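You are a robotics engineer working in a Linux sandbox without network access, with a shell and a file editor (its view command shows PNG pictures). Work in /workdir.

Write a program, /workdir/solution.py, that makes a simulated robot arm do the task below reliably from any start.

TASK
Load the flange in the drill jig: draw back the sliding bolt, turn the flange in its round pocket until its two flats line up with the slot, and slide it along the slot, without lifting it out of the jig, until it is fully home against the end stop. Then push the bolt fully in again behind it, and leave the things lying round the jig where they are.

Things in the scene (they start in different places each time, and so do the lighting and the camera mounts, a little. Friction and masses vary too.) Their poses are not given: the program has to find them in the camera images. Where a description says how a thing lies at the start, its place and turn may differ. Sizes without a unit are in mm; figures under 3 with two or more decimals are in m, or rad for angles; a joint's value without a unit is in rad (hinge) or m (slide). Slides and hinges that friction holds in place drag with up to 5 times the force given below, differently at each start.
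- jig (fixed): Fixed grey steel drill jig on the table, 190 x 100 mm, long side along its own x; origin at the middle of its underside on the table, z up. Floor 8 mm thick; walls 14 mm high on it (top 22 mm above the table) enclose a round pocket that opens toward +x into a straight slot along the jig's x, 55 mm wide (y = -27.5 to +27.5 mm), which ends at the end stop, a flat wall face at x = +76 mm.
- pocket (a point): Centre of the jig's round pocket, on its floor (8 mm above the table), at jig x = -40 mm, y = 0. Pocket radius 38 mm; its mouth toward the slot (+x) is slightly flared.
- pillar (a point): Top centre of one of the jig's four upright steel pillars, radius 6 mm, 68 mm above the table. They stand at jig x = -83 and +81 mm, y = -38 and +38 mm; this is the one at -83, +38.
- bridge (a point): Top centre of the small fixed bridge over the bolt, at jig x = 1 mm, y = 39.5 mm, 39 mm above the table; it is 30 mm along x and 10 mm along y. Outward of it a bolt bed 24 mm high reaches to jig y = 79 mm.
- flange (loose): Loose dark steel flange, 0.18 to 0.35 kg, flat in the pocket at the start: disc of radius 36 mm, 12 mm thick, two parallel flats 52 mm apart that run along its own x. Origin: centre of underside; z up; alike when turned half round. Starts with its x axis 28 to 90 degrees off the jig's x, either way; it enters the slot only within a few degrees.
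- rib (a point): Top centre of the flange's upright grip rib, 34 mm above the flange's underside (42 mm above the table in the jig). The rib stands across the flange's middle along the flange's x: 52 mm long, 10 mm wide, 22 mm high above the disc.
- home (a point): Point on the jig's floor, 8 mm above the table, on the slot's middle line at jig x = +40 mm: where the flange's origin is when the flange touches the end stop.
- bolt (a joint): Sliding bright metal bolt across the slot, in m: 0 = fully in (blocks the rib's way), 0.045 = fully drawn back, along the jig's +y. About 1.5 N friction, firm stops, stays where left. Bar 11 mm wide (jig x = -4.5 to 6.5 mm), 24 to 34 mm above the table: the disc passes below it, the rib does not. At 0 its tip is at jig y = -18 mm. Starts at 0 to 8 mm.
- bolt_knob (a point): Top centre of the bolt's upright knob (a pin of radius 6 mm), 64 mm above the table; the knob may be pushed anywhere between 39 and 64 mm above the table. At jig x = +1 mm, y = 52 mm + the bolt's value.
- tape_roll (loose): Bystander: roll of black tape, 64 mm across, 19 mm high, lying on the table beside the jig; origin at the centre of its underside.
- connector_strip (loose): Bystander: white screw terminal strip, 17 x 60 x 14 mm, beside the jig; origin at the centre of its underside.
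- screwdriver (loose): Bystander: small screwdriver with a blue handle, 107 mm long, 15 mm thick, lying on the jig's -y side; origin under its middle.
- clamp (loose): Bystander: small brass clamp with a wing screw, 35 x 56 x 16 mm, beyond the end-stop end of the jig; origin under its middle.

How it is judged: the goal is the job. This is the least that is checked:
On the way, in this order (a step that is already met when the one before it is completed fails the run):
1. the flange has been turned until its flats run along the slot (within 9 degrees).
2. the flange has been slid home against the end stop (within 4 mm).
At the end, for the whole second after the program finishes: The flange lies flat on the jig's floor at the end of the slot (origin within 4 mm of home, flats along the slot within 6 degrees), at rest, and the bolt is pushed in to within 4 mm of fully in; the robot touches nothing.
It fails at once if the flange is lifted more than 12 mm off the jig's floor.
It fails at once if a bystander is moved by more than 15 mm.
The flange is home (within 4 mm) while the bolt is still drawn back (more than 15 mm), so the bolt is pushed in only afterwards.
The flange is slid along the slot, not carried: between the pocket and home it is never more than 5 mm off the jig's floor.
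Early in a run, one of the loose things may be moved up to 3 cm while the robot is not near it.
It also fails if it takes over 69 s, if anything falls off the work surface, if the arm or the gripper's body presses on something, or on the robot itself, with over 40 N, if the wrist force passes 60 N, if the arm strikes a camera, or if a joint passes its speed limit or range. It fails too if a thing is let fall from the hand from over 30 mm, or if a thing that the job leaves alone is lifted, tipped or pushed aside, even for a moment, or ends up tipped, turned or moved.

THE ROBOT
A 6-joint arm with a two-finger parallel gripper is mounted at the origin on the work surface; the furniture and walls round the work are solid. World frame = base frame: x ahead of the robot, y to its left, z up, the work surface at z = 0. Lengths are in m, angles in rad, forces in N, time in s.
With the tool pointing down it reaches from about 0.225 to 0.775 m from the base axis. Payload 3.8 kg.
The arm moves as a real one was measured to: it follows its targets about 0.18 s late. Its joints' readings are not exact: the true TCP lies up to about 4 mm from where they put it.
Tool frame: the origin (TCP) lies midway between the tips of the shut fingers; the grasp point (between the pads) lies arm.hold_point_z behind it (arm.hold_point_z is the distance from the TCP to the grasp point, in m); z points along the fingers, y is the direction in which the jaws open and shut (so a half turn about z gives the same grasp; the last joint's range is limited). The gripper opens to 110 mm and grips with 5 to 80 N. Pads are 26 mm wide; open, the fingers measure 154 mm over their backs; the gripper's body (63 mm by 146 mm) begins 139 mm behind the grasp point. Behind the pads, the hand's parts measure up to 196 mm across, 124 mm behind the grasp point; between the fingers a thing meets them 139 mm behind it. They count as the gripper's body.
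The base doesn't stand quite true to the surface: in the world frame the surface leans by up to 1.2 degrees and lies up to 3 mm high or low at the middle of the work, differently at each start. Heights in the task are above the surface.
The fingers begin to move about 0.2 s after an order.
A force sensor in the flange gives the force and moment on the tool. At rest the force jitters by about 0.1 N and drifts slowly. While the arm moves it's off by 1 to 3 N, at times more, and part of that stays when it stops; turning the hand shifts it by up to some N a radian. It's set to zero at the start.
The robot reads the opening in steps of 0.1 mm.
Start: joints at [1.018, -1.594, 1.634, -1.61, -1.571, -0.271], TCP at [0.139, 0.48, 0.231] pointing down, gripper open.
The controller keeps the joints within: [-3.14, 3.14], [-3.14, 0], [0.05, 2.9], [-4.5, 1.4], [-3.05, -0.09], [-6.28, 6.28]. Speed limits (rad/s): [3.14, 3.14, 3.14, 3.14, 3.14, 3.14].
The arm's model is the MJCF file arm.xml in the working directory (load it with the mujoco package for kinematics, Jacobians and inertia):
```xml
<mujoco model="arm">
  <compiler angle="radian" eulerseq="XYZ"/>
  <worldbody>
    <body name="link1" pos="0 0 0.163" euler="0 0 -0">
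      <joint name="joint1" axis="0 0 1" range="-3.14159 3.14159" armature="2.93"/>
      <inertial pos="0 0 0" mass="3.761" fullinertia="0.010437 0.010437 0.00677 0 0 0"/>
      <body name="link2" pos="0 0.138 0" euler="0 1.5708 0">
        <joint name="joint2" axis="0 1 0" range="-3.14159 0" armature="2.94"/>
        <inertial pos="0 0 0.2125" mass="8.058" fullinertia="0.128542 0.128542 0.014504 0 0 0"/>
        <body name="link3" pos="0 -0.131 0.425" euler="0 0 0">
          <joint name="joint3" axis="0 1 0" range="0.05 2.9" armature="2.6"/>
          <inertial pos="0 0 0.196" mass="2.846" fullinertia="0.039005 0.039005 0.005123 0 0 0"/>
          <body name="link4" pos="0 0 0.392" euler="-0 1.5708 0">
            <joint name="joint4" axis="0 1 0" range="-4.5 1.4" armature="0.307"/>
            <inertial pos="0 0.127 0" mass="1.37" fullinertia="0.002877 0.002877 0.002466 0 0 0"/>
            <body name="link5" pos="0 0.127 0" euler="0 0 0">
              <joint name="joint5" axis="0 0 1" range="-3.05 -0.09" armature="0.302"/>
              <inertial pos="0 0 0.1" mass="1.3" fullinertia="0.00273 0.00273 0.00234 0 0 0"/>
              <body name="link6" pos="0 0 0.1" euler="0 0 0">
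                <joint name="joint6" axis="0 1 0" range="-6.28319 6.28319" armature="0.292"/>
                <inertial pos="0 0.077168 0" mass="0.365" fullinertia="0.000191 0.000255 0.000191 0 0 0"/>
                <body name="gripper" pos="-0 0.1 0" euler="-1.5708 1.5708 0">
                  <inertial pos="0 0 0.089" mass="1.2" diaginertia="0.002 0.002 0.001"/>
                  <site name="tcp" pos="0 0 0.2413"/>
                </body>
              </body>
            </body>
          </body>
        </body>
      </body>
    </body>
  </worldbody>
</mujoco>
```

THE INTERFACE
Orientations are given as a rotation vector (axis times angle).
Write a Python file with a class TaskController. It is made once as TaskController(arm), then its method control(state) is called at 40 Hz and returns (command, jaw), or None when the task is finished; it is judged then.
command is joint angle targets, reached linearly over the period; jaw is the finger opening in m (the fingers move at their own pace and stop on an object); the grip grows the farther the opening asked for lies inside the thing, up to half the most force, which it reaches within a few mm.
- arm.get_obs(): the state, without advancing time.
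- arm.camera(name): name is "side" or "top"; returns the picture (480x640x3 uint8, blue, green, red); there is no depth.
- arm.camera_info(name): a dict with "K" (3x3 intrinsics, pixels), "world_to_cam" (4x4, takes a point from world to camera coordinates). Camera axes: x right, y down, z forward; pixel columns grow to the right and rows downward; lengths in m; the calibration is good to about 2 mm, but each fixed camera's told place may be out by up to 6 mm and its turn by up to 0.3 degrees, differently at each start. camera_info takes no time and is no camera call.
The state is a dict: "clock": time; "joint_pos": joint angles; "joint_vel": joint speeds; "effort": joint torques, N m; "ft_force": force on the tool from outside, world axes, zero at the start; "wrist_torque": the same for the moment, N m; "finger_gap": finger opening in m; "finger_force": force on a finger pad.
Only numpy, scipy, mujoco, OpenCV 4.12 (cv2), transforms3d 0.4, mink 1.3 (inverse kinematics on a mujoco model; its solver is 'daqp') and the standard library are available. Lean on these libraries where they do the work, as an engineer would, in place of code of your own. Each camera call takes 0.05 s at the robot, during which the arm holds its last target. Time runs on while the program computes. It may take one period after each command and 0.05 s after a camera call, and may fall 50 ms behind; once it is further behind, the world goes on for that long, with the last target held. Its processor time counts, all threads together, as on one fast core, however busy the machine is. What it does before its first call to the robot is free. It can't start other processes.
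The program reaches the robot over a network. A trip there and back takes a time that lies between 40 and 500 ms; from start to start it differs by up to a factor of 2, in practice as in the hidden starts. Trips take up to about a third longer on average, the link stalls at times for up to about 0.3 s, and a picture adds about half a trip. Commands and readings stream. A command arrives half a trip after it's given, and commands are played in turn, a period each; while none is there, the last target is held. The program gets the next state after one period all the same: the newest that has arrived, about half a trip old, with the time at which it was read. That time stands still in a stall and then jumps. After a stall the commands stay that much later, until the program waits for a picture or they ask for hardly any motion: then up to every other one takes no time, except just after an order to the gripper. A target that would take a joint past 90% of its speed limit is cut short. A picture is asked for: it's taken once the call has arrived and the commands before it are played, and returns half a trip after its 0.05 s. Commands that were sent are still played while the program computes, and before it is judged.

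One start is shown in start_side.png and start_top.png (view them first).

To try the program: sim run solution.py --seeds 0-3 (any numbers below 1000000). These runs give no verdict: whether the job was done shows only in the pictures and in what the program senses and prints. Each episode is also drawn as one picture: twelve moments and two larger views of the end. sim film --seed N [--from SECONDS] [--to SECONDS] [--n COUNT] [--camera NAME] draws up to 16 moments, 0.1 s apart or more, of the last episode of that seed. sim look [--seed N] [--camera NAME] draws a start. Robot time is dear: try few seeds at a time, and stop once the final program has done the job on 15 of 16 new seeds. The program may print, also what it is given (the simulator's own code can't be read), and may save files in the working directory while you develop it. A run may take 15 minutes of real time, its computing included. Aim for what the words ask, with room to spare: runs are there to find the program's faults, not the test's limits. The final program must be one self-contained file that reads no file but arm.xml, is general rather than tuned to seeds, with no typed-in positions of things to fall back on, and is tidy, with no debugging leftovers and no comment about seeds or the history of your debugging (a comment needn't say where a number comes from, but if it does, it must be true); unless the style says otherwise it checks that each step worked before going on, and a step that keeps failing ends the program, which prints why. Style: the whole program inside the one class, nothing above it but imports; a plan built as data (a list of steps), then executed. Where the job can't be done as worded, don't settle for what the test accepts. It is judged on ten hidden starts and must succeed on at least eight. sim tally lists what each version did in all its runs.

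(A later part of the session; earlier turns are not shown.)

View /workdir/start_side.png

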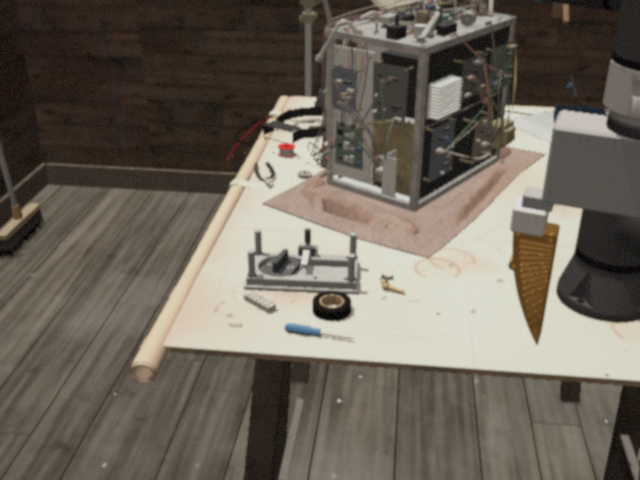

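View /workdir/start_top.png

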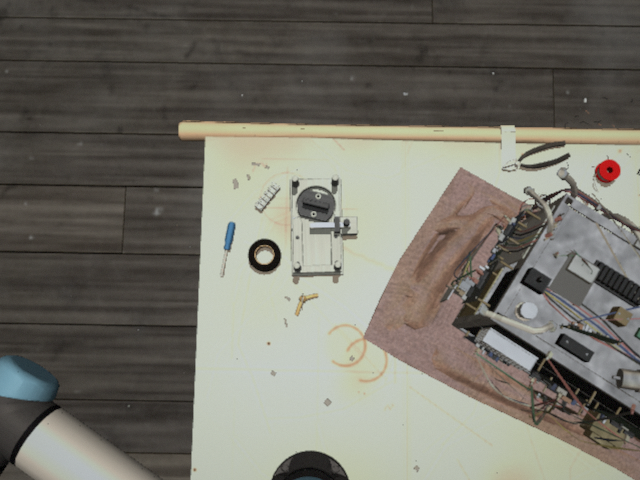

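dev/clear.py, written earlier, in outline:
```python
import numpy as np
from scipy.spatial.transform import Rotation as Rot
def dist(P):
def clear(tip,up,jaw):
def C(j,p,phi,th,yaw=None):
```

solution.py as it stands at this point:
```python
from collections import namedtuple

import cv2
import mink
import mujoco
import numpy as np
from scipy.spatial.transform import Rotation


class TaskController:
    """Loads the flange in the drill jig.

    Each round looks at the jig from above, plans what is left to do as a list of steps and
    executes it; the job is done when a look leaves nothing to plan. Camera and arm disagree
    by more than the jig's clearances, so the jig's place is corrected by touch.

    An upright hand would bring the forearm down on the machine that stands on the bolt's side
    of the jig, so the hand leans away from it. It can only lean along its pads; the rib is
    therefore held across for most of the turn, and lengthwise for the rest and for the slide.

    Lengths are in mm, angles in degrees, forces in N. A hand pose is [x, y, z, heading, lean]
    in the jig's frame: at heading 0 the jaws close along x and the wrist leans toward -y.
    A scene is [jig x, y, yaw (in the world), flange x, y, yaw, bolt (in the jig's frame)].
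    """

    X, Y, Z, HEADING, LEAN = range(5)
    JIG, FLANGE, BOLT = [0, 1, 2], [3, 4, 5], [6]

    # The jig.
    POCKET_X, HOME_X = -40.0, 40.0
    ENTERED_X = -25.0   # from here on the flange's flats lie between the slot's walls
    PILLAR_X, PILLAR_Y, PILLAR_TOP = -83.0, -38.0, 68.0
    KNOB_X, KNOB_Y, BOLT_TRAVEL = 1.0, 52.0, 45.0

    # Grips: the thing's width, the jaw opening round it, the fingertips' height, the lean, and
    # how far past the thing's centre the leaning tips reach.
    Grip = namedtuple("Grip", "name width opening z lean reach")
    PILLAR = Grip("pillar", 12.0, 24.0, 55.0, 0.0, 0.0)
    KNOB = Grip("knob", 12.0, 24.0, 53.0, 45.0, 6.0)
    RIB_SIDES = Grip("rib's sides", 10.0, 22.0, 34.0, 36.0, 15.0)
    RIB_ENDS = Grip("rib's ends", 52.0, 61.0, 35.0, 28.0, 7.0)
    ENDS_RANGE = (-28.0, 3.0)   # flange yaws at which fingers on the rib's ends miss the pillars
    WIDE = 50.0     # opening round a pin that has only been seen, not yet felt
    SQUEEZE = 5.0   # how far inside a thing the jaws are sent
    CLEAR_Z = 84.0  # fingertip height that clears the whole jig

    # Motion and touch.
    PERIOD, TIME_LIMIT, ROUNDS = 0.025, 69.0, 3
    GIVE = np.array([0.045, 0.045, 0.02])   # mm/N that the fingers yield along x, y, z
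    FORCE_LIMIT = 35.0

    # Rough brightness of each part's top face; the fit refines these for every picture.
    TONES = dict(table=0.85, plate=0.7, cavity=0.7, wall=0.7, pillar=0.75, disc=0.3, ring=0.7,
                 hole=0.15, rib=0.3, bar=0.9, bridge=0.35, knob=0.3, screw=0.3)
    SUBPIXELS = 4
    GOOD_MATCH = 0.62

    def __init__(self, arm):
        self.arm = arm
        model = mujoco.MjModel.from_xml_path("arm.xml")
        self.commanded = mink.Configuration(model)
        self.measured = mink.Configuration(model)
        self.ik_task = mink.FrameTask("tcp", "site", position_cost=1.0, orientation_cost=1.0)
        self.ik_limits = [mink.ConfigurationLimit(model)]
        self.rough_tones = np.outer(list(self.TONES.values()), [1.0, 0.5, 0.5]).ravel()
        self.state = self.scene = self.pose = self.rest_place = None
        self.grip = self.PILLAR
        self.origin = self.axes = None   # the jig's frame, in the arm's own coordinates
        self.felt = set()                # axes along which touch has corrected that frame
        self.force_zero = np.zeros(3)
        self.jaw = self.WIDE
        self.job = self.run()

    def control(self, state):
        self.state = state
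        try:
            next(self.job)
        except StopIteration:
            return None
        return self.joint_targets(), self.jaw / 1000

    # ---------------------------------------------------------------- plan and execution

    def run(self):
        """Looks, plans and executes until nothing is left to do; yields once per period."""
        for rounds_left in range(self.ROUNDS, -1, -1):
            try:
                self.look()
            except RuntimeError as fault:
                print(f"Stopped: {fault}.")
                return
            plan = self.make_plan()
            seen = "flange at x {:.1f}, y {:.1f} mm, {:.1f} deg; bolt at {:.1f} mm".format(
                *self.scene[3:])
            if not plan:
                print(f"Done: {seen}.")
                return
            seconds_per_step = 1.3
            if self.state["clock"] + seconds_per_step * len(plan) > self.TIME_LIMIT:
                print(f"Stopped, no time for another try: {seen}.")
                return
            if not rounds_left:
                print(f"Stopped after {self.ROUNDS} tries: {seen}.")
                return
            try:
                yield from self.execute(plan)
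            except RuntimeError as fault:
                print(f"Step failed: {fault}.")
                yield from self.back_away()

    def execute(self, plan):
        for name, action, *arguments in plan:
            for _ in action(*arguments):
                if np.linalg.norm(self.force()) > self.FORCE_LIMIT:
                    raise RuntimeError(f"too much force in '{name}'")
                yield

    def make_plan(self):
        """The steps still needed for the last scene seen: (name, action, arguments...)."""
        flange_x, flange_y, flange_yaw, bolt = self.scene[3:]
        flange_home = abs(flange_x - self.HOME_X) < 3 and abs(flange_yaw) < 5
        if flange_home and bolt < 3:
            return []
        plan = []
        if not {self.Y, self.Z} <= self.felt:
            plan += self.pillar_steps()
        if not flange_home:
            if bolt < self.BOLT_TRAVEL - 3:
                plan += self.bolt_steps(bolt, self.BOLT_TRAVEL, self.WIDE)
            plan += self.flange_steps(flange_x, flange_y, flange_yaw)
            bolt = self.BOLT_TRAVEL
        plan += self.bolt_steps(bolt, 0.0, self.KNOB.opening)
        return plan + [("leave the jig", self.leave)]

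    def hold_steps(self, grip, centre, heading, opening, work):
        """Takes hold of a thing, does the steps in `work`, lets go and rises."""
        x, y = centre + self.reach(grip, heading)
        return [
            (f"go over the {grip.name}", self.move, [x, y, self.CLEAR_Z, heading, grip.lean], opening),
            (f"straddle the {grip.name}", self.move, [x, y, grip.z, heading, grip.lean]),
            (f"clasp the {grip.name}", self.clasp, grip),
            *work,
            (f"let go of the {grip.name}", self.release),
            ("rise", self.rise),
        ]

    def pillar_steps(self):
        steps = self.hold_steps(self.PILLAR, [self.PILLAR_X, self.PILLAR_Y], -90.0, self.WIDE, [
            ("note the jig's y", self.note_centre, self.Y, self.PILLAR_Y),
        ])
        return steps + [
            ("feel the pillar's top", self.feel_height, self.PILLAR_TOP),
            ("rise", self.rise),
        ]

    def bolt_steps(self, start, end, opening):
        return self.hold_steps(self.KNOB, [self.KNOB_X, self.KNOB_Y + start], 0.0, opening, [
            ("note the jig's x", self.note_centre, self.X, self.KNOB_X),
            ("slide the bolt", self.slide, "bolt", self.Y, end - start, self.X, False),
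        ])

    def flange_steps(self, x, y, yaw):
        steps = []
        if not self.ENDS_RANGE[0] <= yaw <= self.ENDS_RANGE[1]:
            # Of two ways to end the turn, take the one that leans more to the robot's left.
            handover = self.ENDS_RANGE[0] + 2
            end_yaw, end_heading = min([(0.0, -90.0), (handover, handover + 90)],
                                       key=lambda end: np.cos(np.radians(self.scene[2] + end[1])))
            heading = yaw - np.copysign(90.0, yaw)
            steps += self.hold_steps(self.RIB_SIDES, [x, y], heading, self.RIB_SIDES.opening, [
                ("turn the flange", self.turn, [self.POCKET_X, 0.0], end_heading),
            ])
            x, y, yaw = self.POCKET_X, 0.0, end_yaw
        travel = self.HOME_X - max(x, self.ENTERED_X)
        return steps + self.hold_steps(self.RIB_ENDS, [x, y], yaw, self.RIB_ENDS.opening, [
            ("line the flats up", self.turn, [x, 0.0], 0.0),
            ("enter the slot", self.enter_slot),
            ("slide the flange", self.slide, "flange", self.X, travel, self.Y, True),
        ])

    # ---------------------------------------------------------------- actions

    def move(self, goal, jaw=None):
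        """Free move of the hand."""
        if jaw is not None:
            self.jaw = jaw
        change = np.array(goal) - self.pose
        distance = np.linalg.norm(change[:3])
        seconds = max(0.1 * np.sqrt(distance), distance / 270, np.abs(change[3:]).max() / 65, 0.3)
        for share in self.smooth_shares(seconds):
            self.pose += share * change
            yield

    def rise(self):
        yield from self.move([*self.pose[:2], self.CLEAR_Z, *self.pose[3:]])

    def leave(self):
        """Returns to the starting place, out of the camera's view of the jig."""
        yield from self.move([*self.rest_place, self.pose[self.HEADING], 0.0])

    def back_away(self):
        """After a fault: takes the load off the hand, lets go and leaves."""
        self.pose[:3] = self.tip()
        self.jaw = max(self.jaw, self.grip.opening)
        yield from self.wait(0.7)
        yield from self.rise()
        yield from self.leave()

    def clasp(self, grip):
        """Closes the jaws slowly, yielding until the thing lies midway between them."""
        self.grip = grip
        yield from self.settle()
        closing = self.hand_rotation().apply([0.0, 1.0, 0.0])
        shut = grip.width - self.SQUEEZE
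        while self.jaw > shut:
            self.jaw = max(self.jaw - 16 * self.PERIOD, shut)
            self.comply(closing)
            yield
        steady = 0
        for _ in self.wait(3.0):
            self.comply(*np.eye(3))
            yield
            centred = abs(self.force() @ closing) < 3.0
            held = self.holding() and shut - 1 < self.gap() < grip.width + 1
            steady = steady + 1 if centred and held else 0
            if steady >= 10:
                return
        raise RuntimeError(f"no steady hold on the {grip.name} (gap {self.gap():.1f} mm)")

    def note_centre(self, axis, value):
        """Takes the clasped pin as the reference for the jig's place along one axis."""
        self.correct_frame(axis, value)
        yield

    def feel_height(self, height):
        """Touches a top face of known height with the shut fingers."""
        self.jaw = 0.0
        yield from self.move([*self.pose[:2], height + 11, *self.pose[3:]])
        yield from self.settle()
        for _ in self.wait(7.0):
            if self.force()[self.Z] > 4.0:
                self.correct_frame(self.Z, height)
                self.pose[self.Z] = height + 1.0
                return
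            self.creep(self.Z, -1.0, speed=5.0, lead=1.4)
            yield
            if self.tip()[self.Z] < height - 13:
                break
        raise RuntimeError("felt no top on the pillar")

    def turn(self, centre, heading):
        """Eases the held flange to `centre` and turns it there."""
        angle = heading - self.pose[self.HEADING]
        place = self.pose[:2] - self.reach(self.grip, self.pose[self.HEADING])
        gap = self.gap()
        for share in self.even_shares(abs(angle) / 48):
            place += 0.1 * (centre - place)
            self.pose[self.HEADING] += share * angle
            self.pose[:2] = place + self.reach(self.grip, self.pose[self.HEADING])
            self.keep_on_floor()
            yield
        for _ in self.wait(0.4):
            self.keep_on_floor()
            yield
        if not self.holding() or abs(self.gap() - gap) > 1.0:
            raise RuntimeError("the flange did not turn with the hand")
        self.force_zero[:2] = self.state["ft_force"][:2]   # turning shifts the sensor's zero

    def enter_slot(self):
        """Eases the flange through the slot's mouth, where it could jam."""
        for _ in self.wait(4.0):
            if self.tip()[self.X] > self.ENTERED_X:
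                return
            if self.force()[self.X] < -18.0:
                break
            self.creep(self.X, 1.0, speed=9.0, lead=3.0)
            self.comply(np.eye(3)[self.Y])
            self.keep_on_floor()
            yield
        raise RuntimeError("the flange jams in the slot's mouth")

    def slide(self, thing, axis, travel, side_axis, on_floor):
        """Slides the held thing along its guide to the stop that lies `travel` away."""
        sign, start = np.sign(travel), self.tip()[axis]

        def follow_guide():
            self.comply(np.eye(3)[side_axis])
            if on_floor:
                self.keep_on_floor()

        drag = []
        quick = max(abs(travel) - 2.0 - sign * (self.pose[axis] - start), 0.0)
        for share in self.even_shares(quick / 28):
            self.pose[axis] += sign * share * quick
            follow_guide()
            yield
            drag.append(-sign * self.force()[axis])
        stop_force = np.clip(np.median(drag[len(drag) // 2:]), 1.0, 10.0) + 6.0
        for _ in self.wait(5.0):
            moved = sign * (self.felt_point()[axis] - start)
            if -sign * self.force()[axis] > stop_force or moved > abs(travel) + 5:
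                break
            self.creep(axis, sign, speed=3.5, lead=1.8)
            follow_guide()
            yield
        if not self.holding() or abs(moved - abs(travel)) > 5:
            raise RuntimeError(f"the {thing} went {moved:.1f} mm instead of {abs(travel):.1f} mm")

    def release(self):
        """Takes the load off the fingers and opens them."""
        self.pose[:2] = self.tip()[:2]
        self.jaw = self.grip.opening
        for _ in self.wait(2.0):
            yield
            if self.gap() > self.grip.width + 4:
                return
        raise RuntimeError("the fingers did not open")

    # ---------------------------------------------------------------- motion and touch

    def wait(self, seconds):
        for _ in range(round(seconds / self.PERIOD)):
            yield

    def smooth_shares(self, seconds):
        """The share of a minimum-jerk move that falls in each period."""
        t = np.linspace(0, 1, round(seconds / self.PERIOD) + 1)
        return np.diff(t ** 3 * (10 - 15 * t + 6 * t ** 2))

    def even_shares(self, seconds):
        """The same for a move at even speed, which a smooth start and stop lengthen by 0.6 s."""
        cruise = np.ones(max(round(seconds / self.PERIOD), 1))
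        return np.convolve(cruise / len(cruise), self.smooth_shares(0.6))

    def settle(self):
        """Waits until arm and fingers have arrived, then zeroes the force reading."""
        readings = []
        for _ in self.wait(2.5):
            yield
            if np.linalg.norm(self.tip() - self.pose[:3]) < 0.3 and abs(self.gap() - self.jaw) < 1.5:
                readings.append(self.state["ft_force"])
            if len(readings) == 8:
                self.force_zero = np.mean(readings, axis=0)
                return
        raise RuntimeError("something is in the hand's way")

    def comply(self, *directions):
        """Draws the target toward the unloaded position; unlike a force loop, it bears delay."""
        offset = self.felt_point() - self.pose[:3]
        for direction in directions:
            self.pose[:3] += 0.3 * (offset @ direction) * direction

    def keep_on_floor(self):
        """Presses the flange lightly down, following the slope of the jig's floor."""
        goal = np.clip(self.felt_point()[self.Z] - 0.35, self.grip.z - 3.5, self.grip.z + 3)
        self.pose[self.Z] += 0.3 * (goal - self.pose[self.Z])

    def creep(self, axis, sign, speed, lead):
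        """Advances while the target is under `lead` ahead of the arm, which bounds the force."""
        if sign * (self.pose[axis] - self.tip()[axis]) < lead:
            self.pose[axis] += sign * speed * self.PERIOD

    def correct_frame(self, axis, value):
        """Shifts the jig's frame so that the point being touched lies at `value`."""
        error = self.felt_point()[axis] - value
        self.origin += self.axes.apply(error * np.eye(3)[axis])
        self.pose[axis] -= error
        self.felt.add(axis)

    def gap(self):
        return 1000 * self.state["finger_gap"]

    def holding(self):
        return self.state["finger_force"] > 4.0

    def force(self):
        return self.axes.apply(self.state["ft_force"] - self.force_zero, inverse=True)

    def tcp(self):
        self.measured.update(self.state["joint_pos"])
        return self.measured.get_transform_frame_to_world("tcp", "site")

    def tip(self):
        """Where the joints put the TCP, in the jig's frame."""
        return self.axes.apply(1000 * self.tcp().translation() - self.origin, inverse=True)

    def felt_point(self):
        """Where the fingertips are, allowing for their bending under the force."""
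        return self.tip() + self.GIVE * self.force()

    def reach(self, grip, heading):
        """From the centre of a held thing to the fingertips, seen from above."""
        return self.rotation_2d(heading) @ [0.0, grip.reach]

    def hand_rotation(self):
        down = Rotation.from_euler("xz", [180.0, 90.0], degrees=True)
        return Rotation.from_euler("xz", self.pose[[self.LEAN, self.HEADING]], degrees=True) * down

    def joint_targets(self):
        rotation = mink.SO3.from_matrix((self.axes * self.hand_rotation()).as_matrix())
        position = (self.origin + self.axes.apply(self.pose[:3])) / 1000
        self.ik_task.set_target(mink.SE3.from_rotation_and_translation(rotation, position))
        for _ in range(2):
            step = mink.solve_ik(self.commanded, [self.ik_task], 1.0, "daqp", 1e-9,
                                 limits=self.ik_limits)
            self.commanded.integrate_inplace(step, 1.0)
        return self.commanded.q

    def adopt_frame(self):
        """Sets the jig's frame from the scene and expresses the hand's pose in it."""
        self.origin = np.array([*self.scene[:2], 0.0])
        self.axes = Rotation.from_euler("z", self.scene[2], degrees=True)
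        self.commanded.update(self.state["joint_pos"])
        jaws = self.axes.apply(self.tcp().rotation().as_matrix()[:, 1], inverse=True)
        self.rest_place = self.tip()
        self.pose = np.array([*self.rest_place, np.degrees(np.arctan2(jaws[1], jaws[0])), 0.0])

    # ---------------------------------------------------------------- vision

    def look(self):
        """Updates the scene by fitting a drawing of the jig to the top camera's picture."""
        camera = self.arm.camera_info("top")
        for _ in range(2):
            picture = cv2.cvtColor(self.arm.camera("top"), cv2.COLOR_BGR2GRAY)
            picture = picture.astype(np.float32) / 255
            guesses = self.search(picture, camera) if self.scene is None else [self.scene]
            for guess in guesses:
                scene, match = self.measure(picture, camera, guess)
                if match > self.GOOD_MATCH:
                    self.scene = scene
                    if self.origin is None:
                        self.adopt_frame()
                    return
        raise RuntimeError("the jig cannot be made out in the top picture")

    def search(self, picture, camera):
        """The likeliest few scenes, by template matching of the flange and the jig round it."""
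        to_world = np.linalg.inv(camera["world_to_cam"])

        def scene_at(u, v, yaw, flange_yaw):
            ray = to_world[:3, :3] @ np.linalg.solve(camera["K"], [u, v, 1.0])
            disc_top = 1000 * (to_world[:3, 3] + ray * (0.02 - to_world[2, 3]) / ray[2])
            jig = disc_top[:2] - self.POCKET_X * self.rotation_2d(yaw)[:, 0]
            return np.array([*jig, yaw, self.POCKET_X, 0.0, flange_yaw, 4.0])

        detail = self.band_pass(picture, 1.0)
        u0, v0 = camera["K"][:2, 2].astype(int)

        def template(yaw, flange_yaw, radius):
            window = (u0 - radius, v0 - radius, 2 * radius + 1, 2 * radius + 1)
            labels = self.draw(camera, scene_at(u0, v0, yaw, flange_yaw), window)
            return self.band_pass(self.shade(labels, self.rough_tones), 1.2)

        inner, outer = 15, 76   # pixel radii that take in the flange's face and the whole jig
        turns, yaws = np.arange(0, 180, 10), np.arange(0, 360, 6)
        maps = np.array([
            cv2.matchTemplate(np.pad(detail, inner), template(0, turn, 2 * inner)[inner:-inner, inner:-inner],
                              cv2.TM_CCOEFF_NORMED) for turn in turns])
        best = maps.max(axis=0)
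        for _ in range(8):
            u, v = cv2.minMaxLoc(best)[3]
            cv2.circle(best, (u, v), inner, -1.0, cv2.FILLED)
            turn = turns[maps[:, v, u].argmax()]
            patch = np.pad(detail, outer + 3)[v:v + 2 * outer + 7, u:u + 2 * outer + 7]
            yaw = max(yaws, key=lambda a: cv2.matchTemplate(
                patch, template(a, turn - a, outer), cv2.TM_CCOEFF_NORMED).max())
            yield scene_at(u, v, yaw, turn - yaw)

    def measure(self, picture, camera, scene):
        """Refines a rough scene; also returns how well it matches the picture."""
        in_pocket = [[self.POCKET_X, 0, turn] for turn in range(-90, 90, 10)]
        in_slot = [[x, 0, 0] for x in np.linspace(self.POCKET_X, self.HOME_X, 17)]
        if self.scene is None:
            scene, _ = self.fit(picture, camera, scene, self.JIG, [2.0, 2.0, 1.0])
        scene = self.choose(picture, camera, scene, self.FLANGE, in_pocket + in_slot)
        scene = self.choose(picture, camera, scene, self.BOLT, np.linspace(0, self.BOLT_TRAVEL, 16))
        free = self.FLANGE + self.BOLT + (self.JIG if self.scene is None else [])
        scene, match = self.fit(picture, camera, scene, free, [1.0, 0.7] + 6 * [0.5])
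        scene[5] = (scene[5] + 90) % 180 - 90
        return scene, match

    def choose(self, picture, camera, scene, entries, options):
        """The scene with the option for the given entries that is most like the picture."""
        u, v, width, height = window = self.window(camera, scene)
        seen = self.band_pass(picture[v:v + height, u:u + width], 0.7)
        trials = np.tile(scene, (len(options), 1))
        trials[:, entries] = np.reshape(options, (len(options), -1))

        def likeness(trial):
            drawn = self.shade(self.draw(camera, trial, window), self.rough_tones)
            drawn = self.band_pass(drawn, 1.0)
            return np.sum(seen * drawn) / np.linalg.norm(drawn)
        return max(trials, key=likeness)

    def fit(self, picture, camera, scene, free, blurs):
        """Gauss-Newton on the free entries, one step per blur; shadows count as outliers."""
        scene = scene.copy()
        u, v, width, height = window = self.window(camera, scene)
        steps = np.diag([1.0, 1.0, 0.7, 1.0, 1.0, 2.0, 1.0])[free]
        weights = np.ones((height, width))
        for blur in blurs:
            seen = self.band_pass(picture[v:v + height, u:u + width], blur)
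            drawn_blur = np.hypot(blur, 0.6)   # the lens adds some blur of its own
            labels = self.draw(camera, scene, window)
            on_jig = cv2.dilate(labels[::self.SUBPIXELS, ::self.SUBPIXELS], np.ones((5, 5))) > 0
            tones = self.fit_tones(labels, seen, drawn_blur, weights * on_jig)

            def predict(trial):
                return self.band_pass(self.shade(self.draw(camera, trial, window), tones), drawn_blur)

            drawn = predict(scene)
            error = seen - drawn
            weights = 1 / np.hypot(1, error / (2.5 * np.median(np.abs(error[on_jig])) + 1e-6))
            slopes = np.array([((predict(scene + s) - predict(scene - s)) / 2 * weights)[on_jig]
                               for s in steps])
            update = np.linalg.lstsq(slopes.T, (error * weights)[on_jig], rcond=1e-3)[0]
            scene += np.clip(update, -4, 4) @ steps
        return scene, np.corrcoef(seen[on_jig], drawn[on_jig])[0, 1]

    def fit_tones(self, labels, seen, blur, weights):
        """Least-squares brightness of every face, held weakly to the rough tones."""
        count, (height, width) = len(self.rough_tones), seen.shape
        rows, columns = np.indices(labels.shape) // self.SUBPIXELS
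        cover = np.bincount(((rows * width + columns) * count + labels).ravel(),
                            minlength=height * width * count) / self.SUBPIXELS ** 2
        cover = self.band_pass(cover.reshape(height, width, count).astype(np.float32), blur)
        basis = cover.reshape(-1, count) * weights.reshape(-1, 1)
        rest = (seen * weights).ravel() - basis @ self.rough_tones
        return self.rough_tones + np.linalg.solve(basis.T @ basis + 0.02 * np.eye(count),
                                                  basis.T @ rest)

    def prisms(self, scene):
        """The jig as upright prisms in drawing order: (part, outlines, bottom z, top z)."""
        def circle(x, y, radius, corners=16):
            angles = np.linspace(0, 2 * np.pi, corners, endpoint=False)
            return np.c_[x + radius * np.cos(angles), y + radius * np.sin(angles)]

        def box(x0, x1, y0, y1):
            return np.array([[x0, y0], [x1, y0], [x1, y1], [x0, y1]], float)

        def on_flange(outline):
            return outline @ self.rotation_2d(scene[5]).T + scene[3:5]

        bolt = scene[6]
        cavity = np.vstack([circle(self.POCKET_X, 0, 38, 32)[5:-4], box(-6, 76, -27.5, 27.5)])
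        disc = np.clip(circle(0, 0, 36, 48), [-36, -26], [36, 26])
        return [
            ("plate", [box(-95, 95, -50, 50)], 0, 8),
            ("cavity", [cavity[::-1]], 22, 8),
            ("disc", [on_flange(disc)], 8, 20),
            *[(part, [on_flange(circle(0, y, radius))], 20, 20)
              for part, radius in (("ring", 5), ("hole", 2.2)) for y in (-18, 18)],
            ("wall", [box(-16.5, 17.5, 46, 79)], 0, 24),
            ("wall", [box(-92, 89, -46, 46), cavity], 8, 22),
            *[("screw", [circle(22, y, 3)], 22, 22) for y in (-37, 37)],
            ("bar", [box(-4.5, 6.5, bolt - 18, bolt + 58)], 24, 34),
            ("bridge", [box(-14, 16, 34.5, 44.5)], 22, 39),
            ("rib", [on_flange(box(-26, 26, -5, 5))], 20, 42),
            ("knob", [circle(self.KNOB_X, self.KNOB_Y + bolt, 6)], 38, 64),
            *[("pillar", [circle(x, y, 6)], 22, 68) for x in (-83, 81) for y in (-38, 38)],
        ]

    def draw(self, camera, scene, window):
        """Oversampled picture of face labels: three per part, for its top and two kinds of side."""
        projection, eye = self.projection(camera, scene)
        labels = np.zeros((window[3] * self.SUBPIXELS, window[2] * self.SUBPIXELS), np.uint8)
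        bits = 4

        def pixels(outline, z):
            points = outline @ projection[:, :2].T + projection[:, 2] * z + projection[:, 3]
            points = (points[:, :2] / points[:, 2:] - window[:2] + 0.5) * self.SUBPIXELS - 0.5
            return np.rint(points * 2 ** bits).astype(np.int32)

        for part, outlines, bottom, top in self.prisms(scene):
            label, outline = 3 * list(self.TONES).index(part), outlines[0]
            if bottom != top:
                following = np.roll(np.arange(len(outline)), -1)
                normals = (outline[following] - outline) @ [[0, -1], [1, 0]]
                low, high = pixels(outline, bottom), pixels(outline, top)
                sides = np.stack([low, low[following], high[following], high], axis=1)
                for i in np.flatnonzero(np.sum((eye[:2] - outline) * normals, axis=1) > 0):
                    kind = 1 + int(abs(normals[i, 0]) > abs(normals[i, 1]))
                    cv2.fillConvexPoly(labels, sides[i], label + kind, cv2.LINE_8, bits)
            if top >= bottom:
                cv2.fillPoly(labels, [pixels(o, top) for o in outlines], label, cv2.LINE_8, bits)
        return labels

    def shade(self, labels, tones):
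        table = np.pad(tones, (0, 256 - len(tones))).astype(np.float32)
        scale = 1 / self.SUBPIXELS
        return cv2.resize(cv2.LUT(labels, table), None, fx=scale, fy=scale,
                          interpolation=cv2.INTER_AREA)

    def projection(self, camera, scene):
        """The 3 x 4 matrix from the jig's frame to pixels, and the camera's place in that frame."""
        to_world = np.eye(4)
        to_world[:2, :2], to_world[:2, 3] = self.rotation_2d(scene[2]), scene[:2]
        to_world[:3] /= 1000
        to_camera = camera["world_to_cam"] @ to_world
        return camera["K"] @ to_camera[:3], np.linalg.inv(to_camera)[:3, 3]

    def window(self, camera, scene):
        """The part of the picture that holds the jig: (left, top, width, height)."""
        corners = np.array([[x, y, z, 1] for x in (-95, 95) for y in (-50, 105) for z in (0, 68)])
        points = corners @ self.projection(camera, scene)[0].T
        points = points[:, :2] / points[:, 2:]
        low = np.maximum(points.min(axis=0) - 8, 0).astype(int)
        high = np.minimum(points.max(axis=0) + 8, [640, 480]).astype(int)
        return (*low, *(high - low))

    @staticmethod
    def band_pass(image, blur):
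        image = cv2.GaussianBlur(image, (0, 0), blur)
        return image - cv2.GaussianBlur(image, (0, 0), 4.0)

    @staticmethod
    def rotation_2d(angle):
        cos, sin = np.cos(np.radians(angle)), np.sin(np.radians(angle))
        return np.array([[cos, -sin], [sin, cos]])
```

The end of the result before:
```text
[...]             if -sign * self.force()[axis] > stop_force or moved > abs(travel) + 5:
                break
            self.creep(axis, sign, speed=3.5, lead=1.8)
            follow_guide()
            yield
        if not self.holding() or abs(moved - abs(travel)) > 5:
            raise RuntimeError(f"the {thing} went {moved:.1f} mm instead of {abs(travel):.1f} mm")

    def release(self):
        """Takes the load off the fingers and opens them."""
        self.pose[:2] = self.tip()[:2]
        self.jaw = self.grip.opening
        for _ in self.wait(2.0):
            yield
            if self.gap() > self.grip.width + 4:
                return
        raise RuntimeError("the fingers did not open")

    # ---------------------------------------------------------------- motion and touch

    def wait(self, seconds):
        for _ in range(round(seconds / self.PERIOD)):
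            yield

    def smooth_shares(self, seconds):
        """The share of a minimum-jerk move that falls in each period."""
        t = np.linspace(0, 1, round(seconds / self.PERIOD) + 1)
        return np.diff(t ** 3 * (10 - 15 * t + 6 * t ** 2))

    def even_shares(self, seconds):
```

```bash
cd /workdir; python - <<'E'
s=open('solution.py').read()
def rep(a,b):
    global s
    assert s.count(a)==1,a
    s=s.replace(a,b)
rep("""            self.jaw = max(self.jaw - 16 * self.PERIOD, shut)
""","""            speed = 14.0 if abs(self.force() @ closing) < 4.0 else 7.0
            self.jaw = max(self.jaw - speed * self.PERIOD, shut)
""")
rep("FORCE_LIMIT = 35.0","FORCE_LIMIT = 40.0")
rep("""            seconds_per_step = 1.3
            if self.state["clock"] + seconds_per_step * len(plan) > self.TIME_LIMIT:""","""            seconds_needed = 4.0 + 1.35 * len(plan)
            if self.state["clock"] + seconds_needed > self.TIME_LIMIT:""")
rep("""        return [
            (f"go over the {grip.name}", self.move, [x, y, self.CLEAR_Z, heading, grip.lean], opening),
            (f"straddle the {grip.name}", self.move, [x, y, grip.z, heading, grip.lean]),""","""        above, down = ([x, y, z, heading, grip.lean] for z in (self.CLEAR_Z, grip.z))
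        return [
            (f"go over the {grip.name}", self.move, above, opening),
            (f"straddle the {grip.name}", self.move, down),""")
rep("""            if np.linalg.norm(self.tip() - self.pose[:3]) < 0.3 and abs(self.gap() - self.jaw) < 1.5:
""","""            arrived = np.linalg.norm(self.tip() - self.pose[:3]) < 0.3
            if arrived and abs(self.gap() - self.jaw) < 1.5:
""")
rep("""        maps = np.array([
            cv2.matchTemplate(np.pad(detail, inner), template(0, turn, 2 * inner)[inner:-inner, inner:-inner],
                              cv2.TM_CCOEFF_NORMED) for turn in turns])
""","""        faces = [template(0, turn, 2 * inner)[inner:-inner, inner:-inner] for turn in turns]
        maps = np.array([cv2.matchTemplate(np.pad(detail, inner), face, cv2.TM_CCOEFF_NORMED)
                         for face in faces])
""")
rep("""                return self.band_pass(self.shade(self.draw(camera, trial, window), tones), drawn_blur)
""","""                shaded = self.shade(self.draw(camera, trial, window), tones)
                return self.band_pass(shaded, drawn_blur)
""")
rep("abs(moved - abs(travel)) > 5:","abs(moved - abs(travel)) > 4:")
open('solution.py','w').write(s)
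E
cat > dev/kin.py <<'E'
import sys;sys.path[:0]=['.','dev']
from solution import *
import clear as cl
np.set_printoptions(precision=2,suppress=True,linewidth=200)
rng=np.random.default_rng(2);Q=[];V={};Cs=[]
for k in range(120):
    j=[rng.choice([440,555,rng.uniform(440,555)]),rng.choice([-220,15,rng.uniform(-220,15)]),rng.choice([148,216,rng.uniform(148,216)])] if k<50 else [rng.uniform(440,555),rng.uniform(-225,15),rng.uniform(148,216)]
    c=TaskController(None);c.state=dict(joint_pos=np.array([1.018,-1.594,1.634,-1.61,-1.571,-.271]),ft_force=np.zeros(3),finger_gap=.01,finger_force=40)
    c.scene=np.array([*j,-40,0,rng.uniform(28,90)*rng.choice([-1,1]),4]);c.adopt_frame();q0=c.state['joint_pos'];m=(999,'')
    for name,act,*a in c.make_plan():
        n=act.__name__
        if n=='clasp':c.grip=a[0]
        if n=='enter_slot':g=c.move([-25,*c.pose[1:]])
        elif n=='slide':p=c.pose.copy();p[a[1]]+=a[2];g=c.move(p)
        elif n in('move','rise','leave','turn'):g=act(*a)
        else:continue
        for i,_ in enumerate(g):
            q=c.joint_targets().copy();c.state['joint_pos']=q;V[name]=np.maximum(V.get(name,0),abs(q-q0)/.025/3.14);q0=q;Q.append(q)
            if i%4==0:
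                R=(c.axes*c.hand_rotation()).as_matrix();m=min(m,(1000*cl.clear((c.origin+c.axes.apply(c.pose[:3]))/1000,-R[:,2],R[:,1]),name))
    if k>=50:Cs.append((round(m[0]),m[1],np.round(j).tolist()))
print(np.min(Q,0),np.max(Q,0))
for n in V:print(n,V[n])
print(sorted(Cs)[:10])
E
OMP_NUM_THREADS=1 python dev/kin.py
```

```text
[-1.02 -2.09  0.85 -3.47 -2.36 -4.15] [ 1.02 -0.72  2.63 -1.13 -1.02  0.35]
go over the pillar [0.45 0.23 0.2  0.13 0.   0.31]
straddle the pillar [0.   0.04 0.05 0.09 0.   0.  ]
rise [0.   0.15 0.07 0.2  0.   0.  ]
go over the knob [0.21 0.22 0.46 0.89 0.41 0.82]
straddle the knob [0.   0.12 0.04 0.15 0.   0.  ]
slide the bolt [0.1  0.06 0.1  0.12 0.05 0.13]
go over the rib's sides [0.26 0.24 0.52 0.93 0.57 0.92]
straddle the rib's sides [0.   0.15 0.07 0.21 0.   0.  ]
turn the flange [0.17 0.09 0.19 0.3  0.26 0.37]
go over the rib's ends [0.3  0.23 0.43 0.69 0.48 0.88]
straddle the rib's ends [0.   0.1  0.06 0.15 0.   0.  ]
line the flats up [0.05 0.07 0.15 0.22 0.08 0.31]
enter the slot [0.06 0.05 0.08 0.03 0.03 0.06]
slide the flange [0.14 0.12 0.15 0.06 0.06 0.13]
leave the jig [0.41 0.26 0.23 0.54 0.21 0.47]
[(-13, 'go over the knob', [545.0, -198.0, 158.0]), (-12, 'go over the knob', [512.0, -222.0, 161.0]), (-11, 'rise', [447.0, -174.0, 166.0]), (-5, 'go over the knob', [509.0, -207.0, 159.0]), (0, 'go over the knob', [528.0, -191.0, 212.0]), (1, 'go over the knob', [520.0, -202.0, 212.0]), (1, 'rise', [467.0, -184.0, 188.0]), (2, 'straddle the pillar', [468.0, -212.0, 180.0]), (3, 'rise', [461.0, -176.0, 211.0]), (3, 'rise', [482.0, -191.0, 212.0])]
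```

```bash
cd /workdir; sed -i 's|np.abs(change\[3:\]).max() / 65|np.abs(change[3:]).max() / 55|' solution.py; awk 'length>100' solution.py; sim run solution.py --seeds 1000-1007
```

```text
seed 1000: ran (55.52 s, 1.0 s of it while the program computed)
  peaks (forces smoothed over 0.04 s; joint_speed as a share of its limit): {'wrist_N': 26.23, 'joint_speed': 0.65}
  printed:
    Done: flange at x 39.5, y 0.4 mm, -0.4 deg; bolt at -0.5 mm.
seed 1001: ran (58.0 s, 1.03 s of it while the program computed)
  peaks (forces smoothed over 0.04 s; joint_speed as a share of its limit): {'wrist_N': 19.53, 'joint_speed': 0.74}
  printed:
    Done: flange at x 39.6, y 1.6 mm, 0.1 deg; bolt at 0.3 mm.
seed 1002: ran (60.96 s, 2.88 s of it while the program computed)
  peaks (forces smoothed over 0.04 s; joint_speed as a share of its limit): {'wrist_N': 31.13, 'joint_speed': 0.71}
  printed:
    Done: flange at x 40.5, y 1.0 mm, -0.3 deg; bolt at 0.7 mm.
seed 1003: ran (56.24 s, 1.1 s of it while the program computed)
  peaks (forces smoothed over 0.04 s; joint_speed as a share of its limit): {'wrist_N': 23.29, 'joint_speed': 0.6}
  printed:
    Done: flange at x 39.6, y 0.9 mm, 0.8 deg; bolt at 0.6 mm.
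seed 1004: ran (58.73 s, 1.16 s of it while the program computed)
  peaks (forces smoothed over 0.04 s; joint_speed as a share of its limit): {'wrist_N': 23.91, 'joint_speed': 0.7}
  printed:
    Done: flange at x 39.4, y 1.3 mm, -0.1 deg; bolt at 0.5 mm.
seed 1005: ran (58.98 s, 1.48 s of it while the program computed)
  peaks (forces smoothed over 0.04 s; joint_speed as a share of its limit): {'wrist_N': 22.79, 'joint_speed': 0.69}
  printed:
    Done: flange at x 39.0, y 0.9 mm, 0.1 deg; bolt at -0.3 mm.
seed 1006: ran (56.69 s, 1.02 s of it while the program computed)
  peaks (forces smoothed over 0.04 s; joint_speed as a share of its limit): {'wrist_N': 19.5, 'joint_speed': 0.68}
  printed:
    Done: flange at x 39.8, y 0.7 mm, 0.5 deg; bolt at 0.5 mm.
seed 1007: ran (57.85 s, 1.12 s of it while the program computed)
  peaks (forces smoothed over 0.04 s; joint_speed as a share of its limit): {'wrist_N': 14.82, 'joint_speed': 0.66}
  printed:
    Done: flange at x 39.2, y 0.3 mm, -0.2 deg; bolt at -0.8 mm.
seed 1000 drawn, picture: /workdir/pics/film_34_1000.png
seed 1001 drawn, picture: /workdir/pics/film_34_1001.png
seed 1002 drawn, picture: /workdir/pics/film_34_1002.png
seed 1003 drawn, picture: /workdir/pics/film_34_1003.png
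seed 1004 drawn, picture: /workdir/pics/film_34_1004.png
seed 1005 drawn, picture: /workdir/pics/film_34_1005.png
seed 1006 drawn, picture: /workdir/pics/film_34_1006.png
seed 1007 drawn, picture: /workdir/pics/film_34_1007.png
8 run
```

```bash
cd /workdir; sim run solution.py --seeds 1008-1015 | grep -v drawn; python - <<'E'
import cv2,glob,numpy as np
T=[]
for s in range(1000,1016):
    im=cv2.imread(sorted(glob.glob(f'pics/film_*_{s}.png'))[-1])
    a=cv2.resize(im[60:170,70:210],(280,220),interpolation=cv2.INTER_CUBIC)
    b=im[675+120:675+340,640+100:640+380];b=cv2.resize(im[675+120:675+340,740:1020],(280,220))
    c=cv2.resize(im[675+120:675+320,200:460],(390,300),interpolation=cv2.INTER_CUBIC)
    t=np.vstack([np.pad(c,((0,0),(45,45),(0,0))),np.hstack([cv2.resize(a,(240,189)),cv2.resize(b,(240,189))])]);cv2.putText(t,str(s),(2,15),0,.5,(0,255,255));T.append(t)
cv2.imwrite('z.png',np.vstack([np.hstack(T[i:i+4]) for i in range(0,16,4)]))
E
sim tally
```

View /workdir/z.png

```text
seed 1008: ran (55.28 s, 1.01 s of it while the program computed)
  peaks (forces smoothed over 0.04 s; joint_speed as a share of its limit): {'wrist_N': 27.66, 'joint_speed': 0.82}
  printed:
    Done: flange at x 39.8, y 1.1 mm, 0.7 deg; bolt at -0.9 mm.
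seed 1009: ran (58.02 s, 1.11 s of it while the program computed)
  peaks (forces smoothed over 0.04 s; joint_speed as a share of its limit): {'wrist_N': 16.49, 'joint_speed': 0.68}
  printed:
    Done: flange at x 39.1, y 0.9 mm, 0.4 deg; bolt at 0.5 mm.
seed 1010: ran (55.09 s, 0.97 s of it while the program computed)
  peaks (forces smoothed over 0.04 s; joint_speed as a share of its limit): {'wrist_N': 22.82, 'joint_speed': 0.64}
  printed:
    Done: flange at x 39.6, y 1.0 mm, -0.0 deg; bolt at -0.3 mm.
seed 1011: ran (57.08 s, 1.08 s of it while the program computed)
  peaks (forces smoothed over 0.04 s; joint_speed as a share of its limit): {'wrist_N': 20.0, 'joint_speed': 0.65}
  printed:
    Done: flange at x 39.7, y -1.2 mm, 0.1 deg; bolt at 0.1 mm.
seed 1012: ran (55.42 s, 1.3 s of it while the program computed)
  peaks (forces smoothed over 0.04 s; joint_speed as a share of its limit): {'wrist_N': 26.74, 'joint_speed': 0.67}
  printed:
    Done: flange at x 40.3, y 1.3 mm, 0.1 deg; bolt at 0.8 mm.
seed 1013: ran (59.52 s, 1.44 s of it while the program computed)
  peaks (forces smoothed over 0.04 s; joint_speed as a share of its limit): {'wrist_N': 19.91, 'joint_speed': 0.69}
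  printed:
    Done: flange at x 39.5, y 1.4 mm, 0.1 deg; bolt at 0.4 mm.
seed 1014: ran (56.93 s, 1.51 s of it while the program computed)
  peaks (forces smoothed over 0.04 s; joint_speed as a share of its limit): {'wrist_N': 26.76, 'joint_speed': 0.69}
  printed:
    Done: flange at x 39.7, y 1.3 mm, 0.5 deg; bolt at 0.1 mm.
seed 1015: ran (57.81 s, 1.72 s of it while the program computed)
  peaks (forces smoothed over 0.04 s; joint_speed as a share of its limit): {'wrist_N': 22.47, 'joint_speed': 0.66}
  printed:
    Done: flange at x 39.3, y -0.0 mm, -0.4 deg; bolt at 1.1 mm.
8 run
version 1, dev/grab.py: 12 runs, on seeds 0-11; peak wrist force 0 N, highest fall 0 mm, largest shift of a thing to be left alone 0 mm
version 2, dev/exp1.py: 1 runs, on seeds 7; peak wrist force 17 N, highest fall 0 mm, largest shift of a thing to be left alone 0 mm
version 3, dev/dbg.py: 2 runs, on seeds 6-7; peak wrist force 27 N, highest fall 0 mm, largest shift of a thing to be left alone 0 mm
version 4, dev/dbg.py: 4 runs, on seeds 102,114,117,123; peak wrist force 22 N, highest fall 0 mm, largest shift of a thing to be left alone 0 mm
version 5, dev/dbg.py: 2 runs, on seeds 114,123; peak wrist force 35 N, highest fall 0 mm, largest shift of a thing to be left alone 0 mm
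version 6, dev/dbg.py: 1 runs, on seeds 123; peak wrist force 19 N, highest fall 0 mm, largest shift of a thing to be left alone 0 mm
version 7, dev/dbg.py: 4 runs, on seeds 102,117,142,151; peak wrist force 27 N, highest fall 0 mm, largest shift of a thing to be left alone 0 mm
version 8, solution.py as it stands: 16 runs, on seeds 1000-1015; peak wrist force 31 N, highest fall 0 mm, largest shift of a thing to be left alone 0 mm
```

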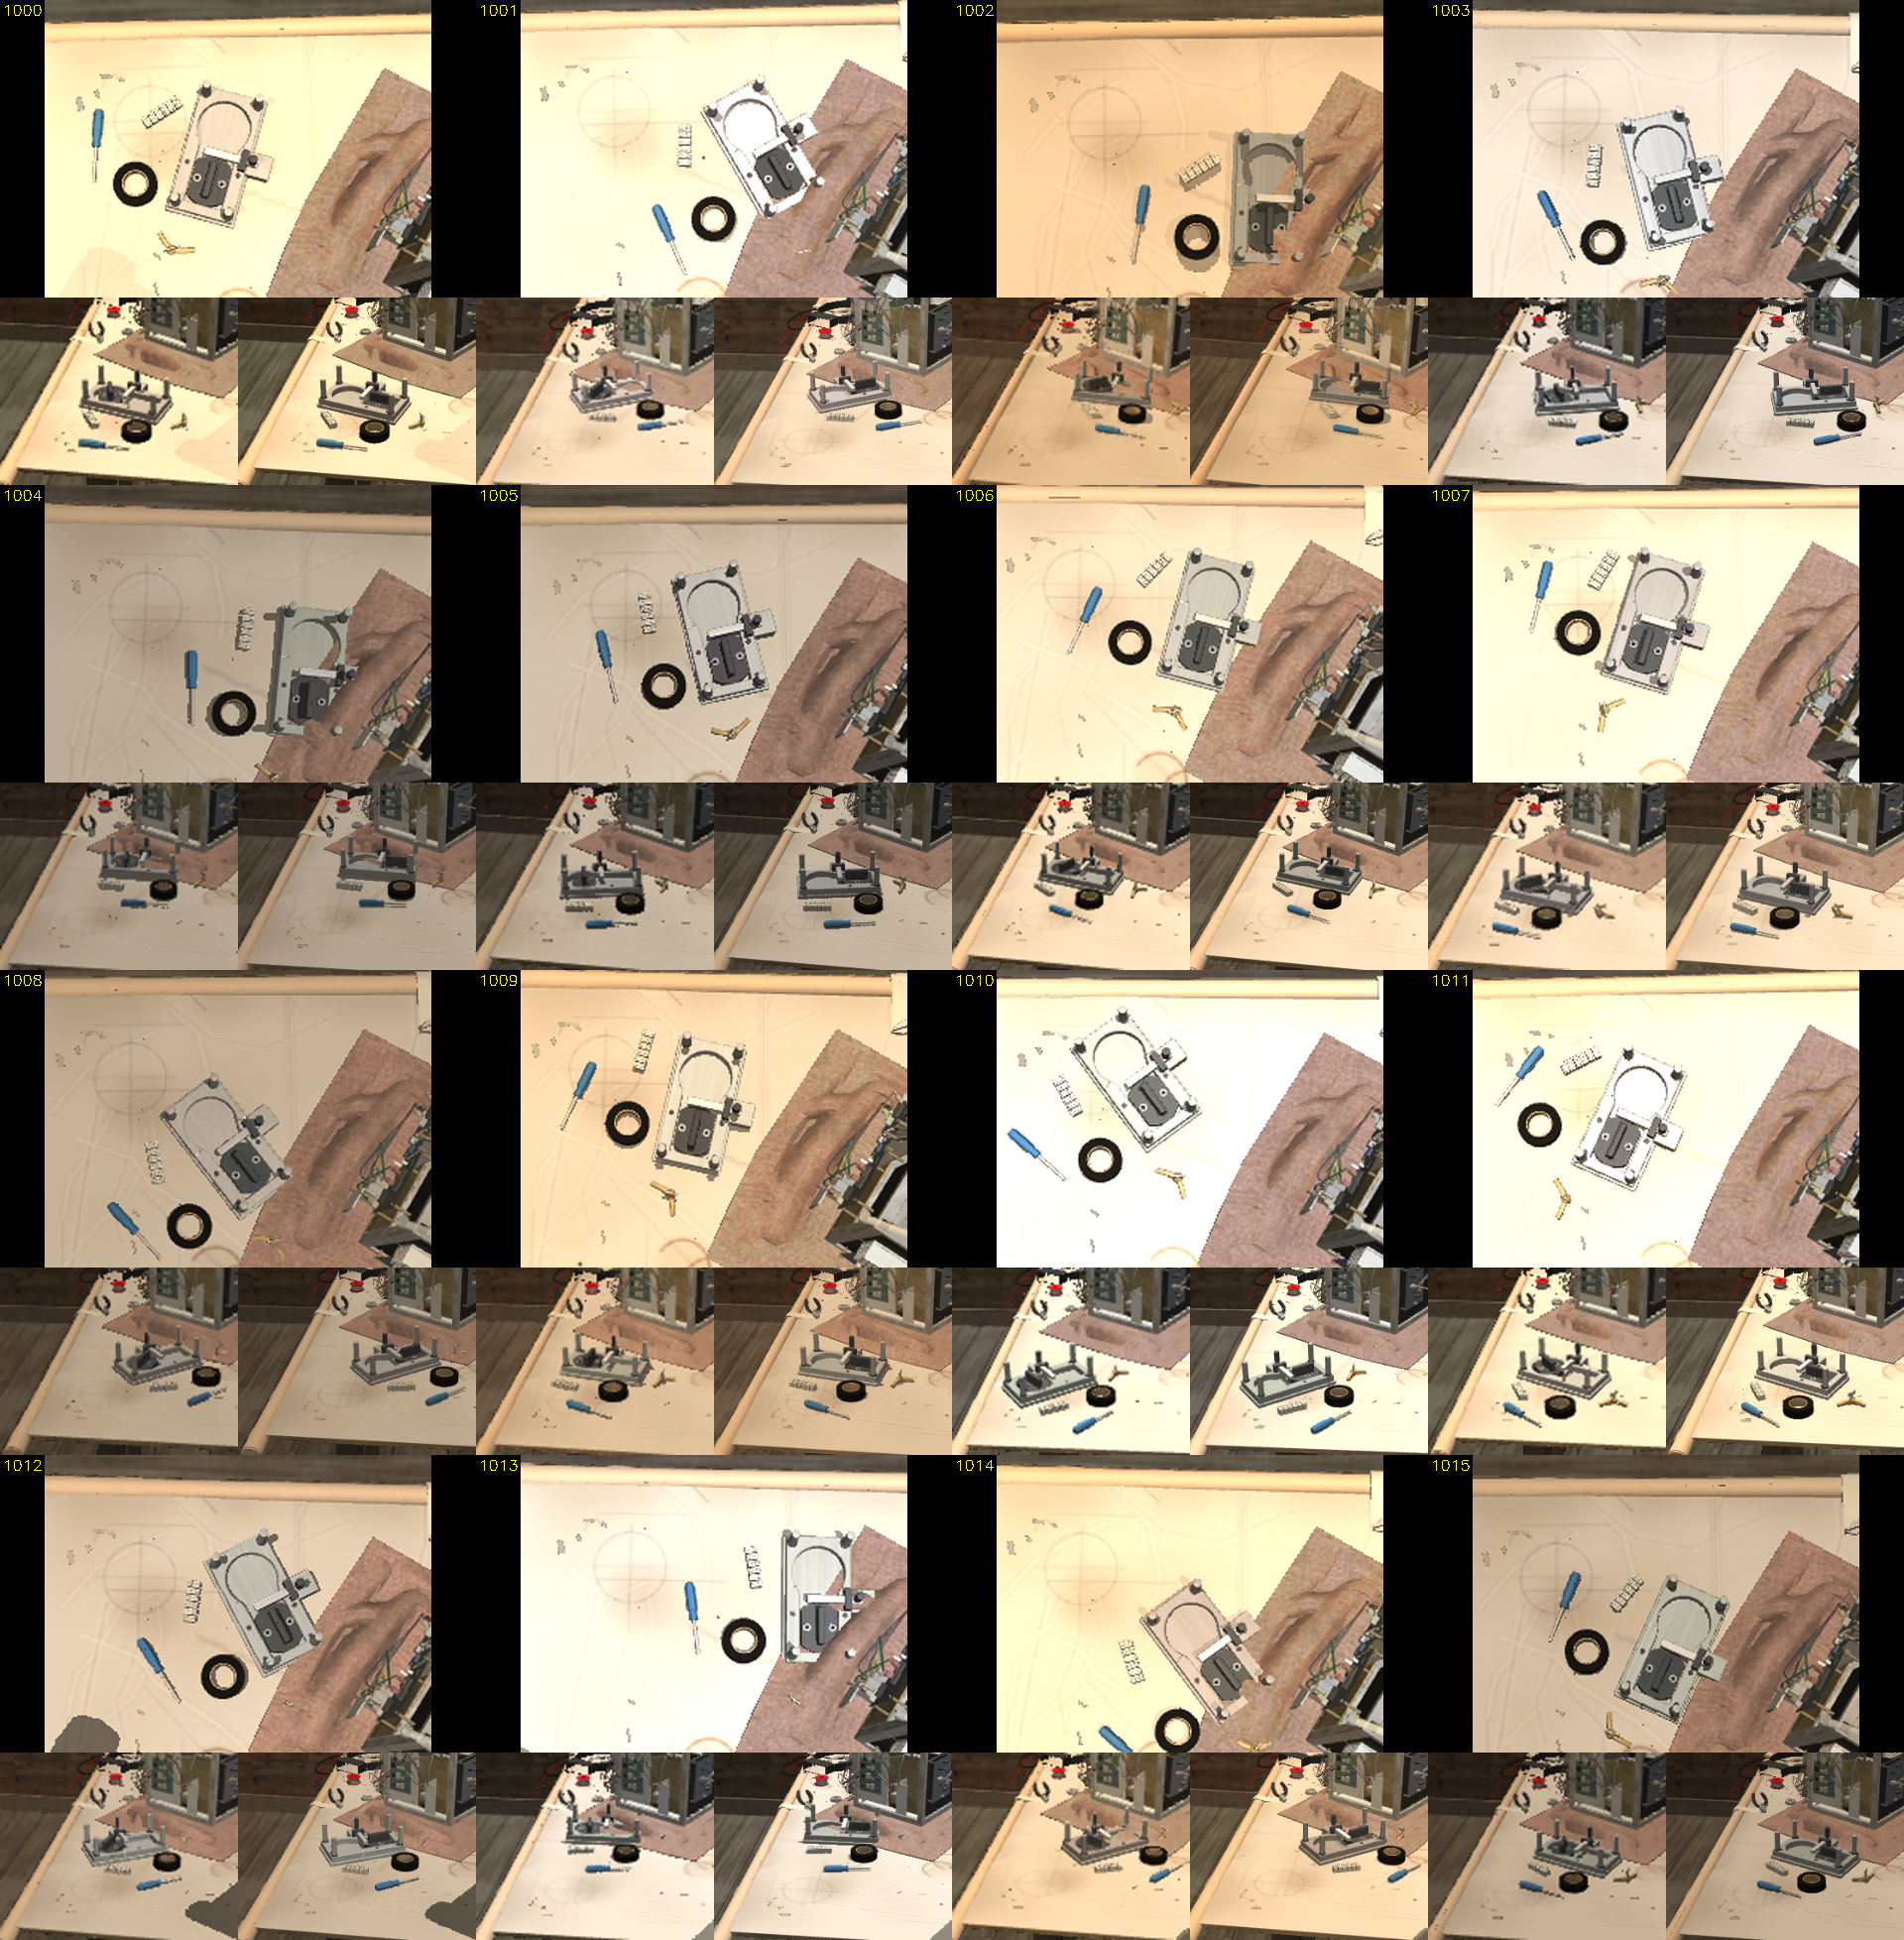

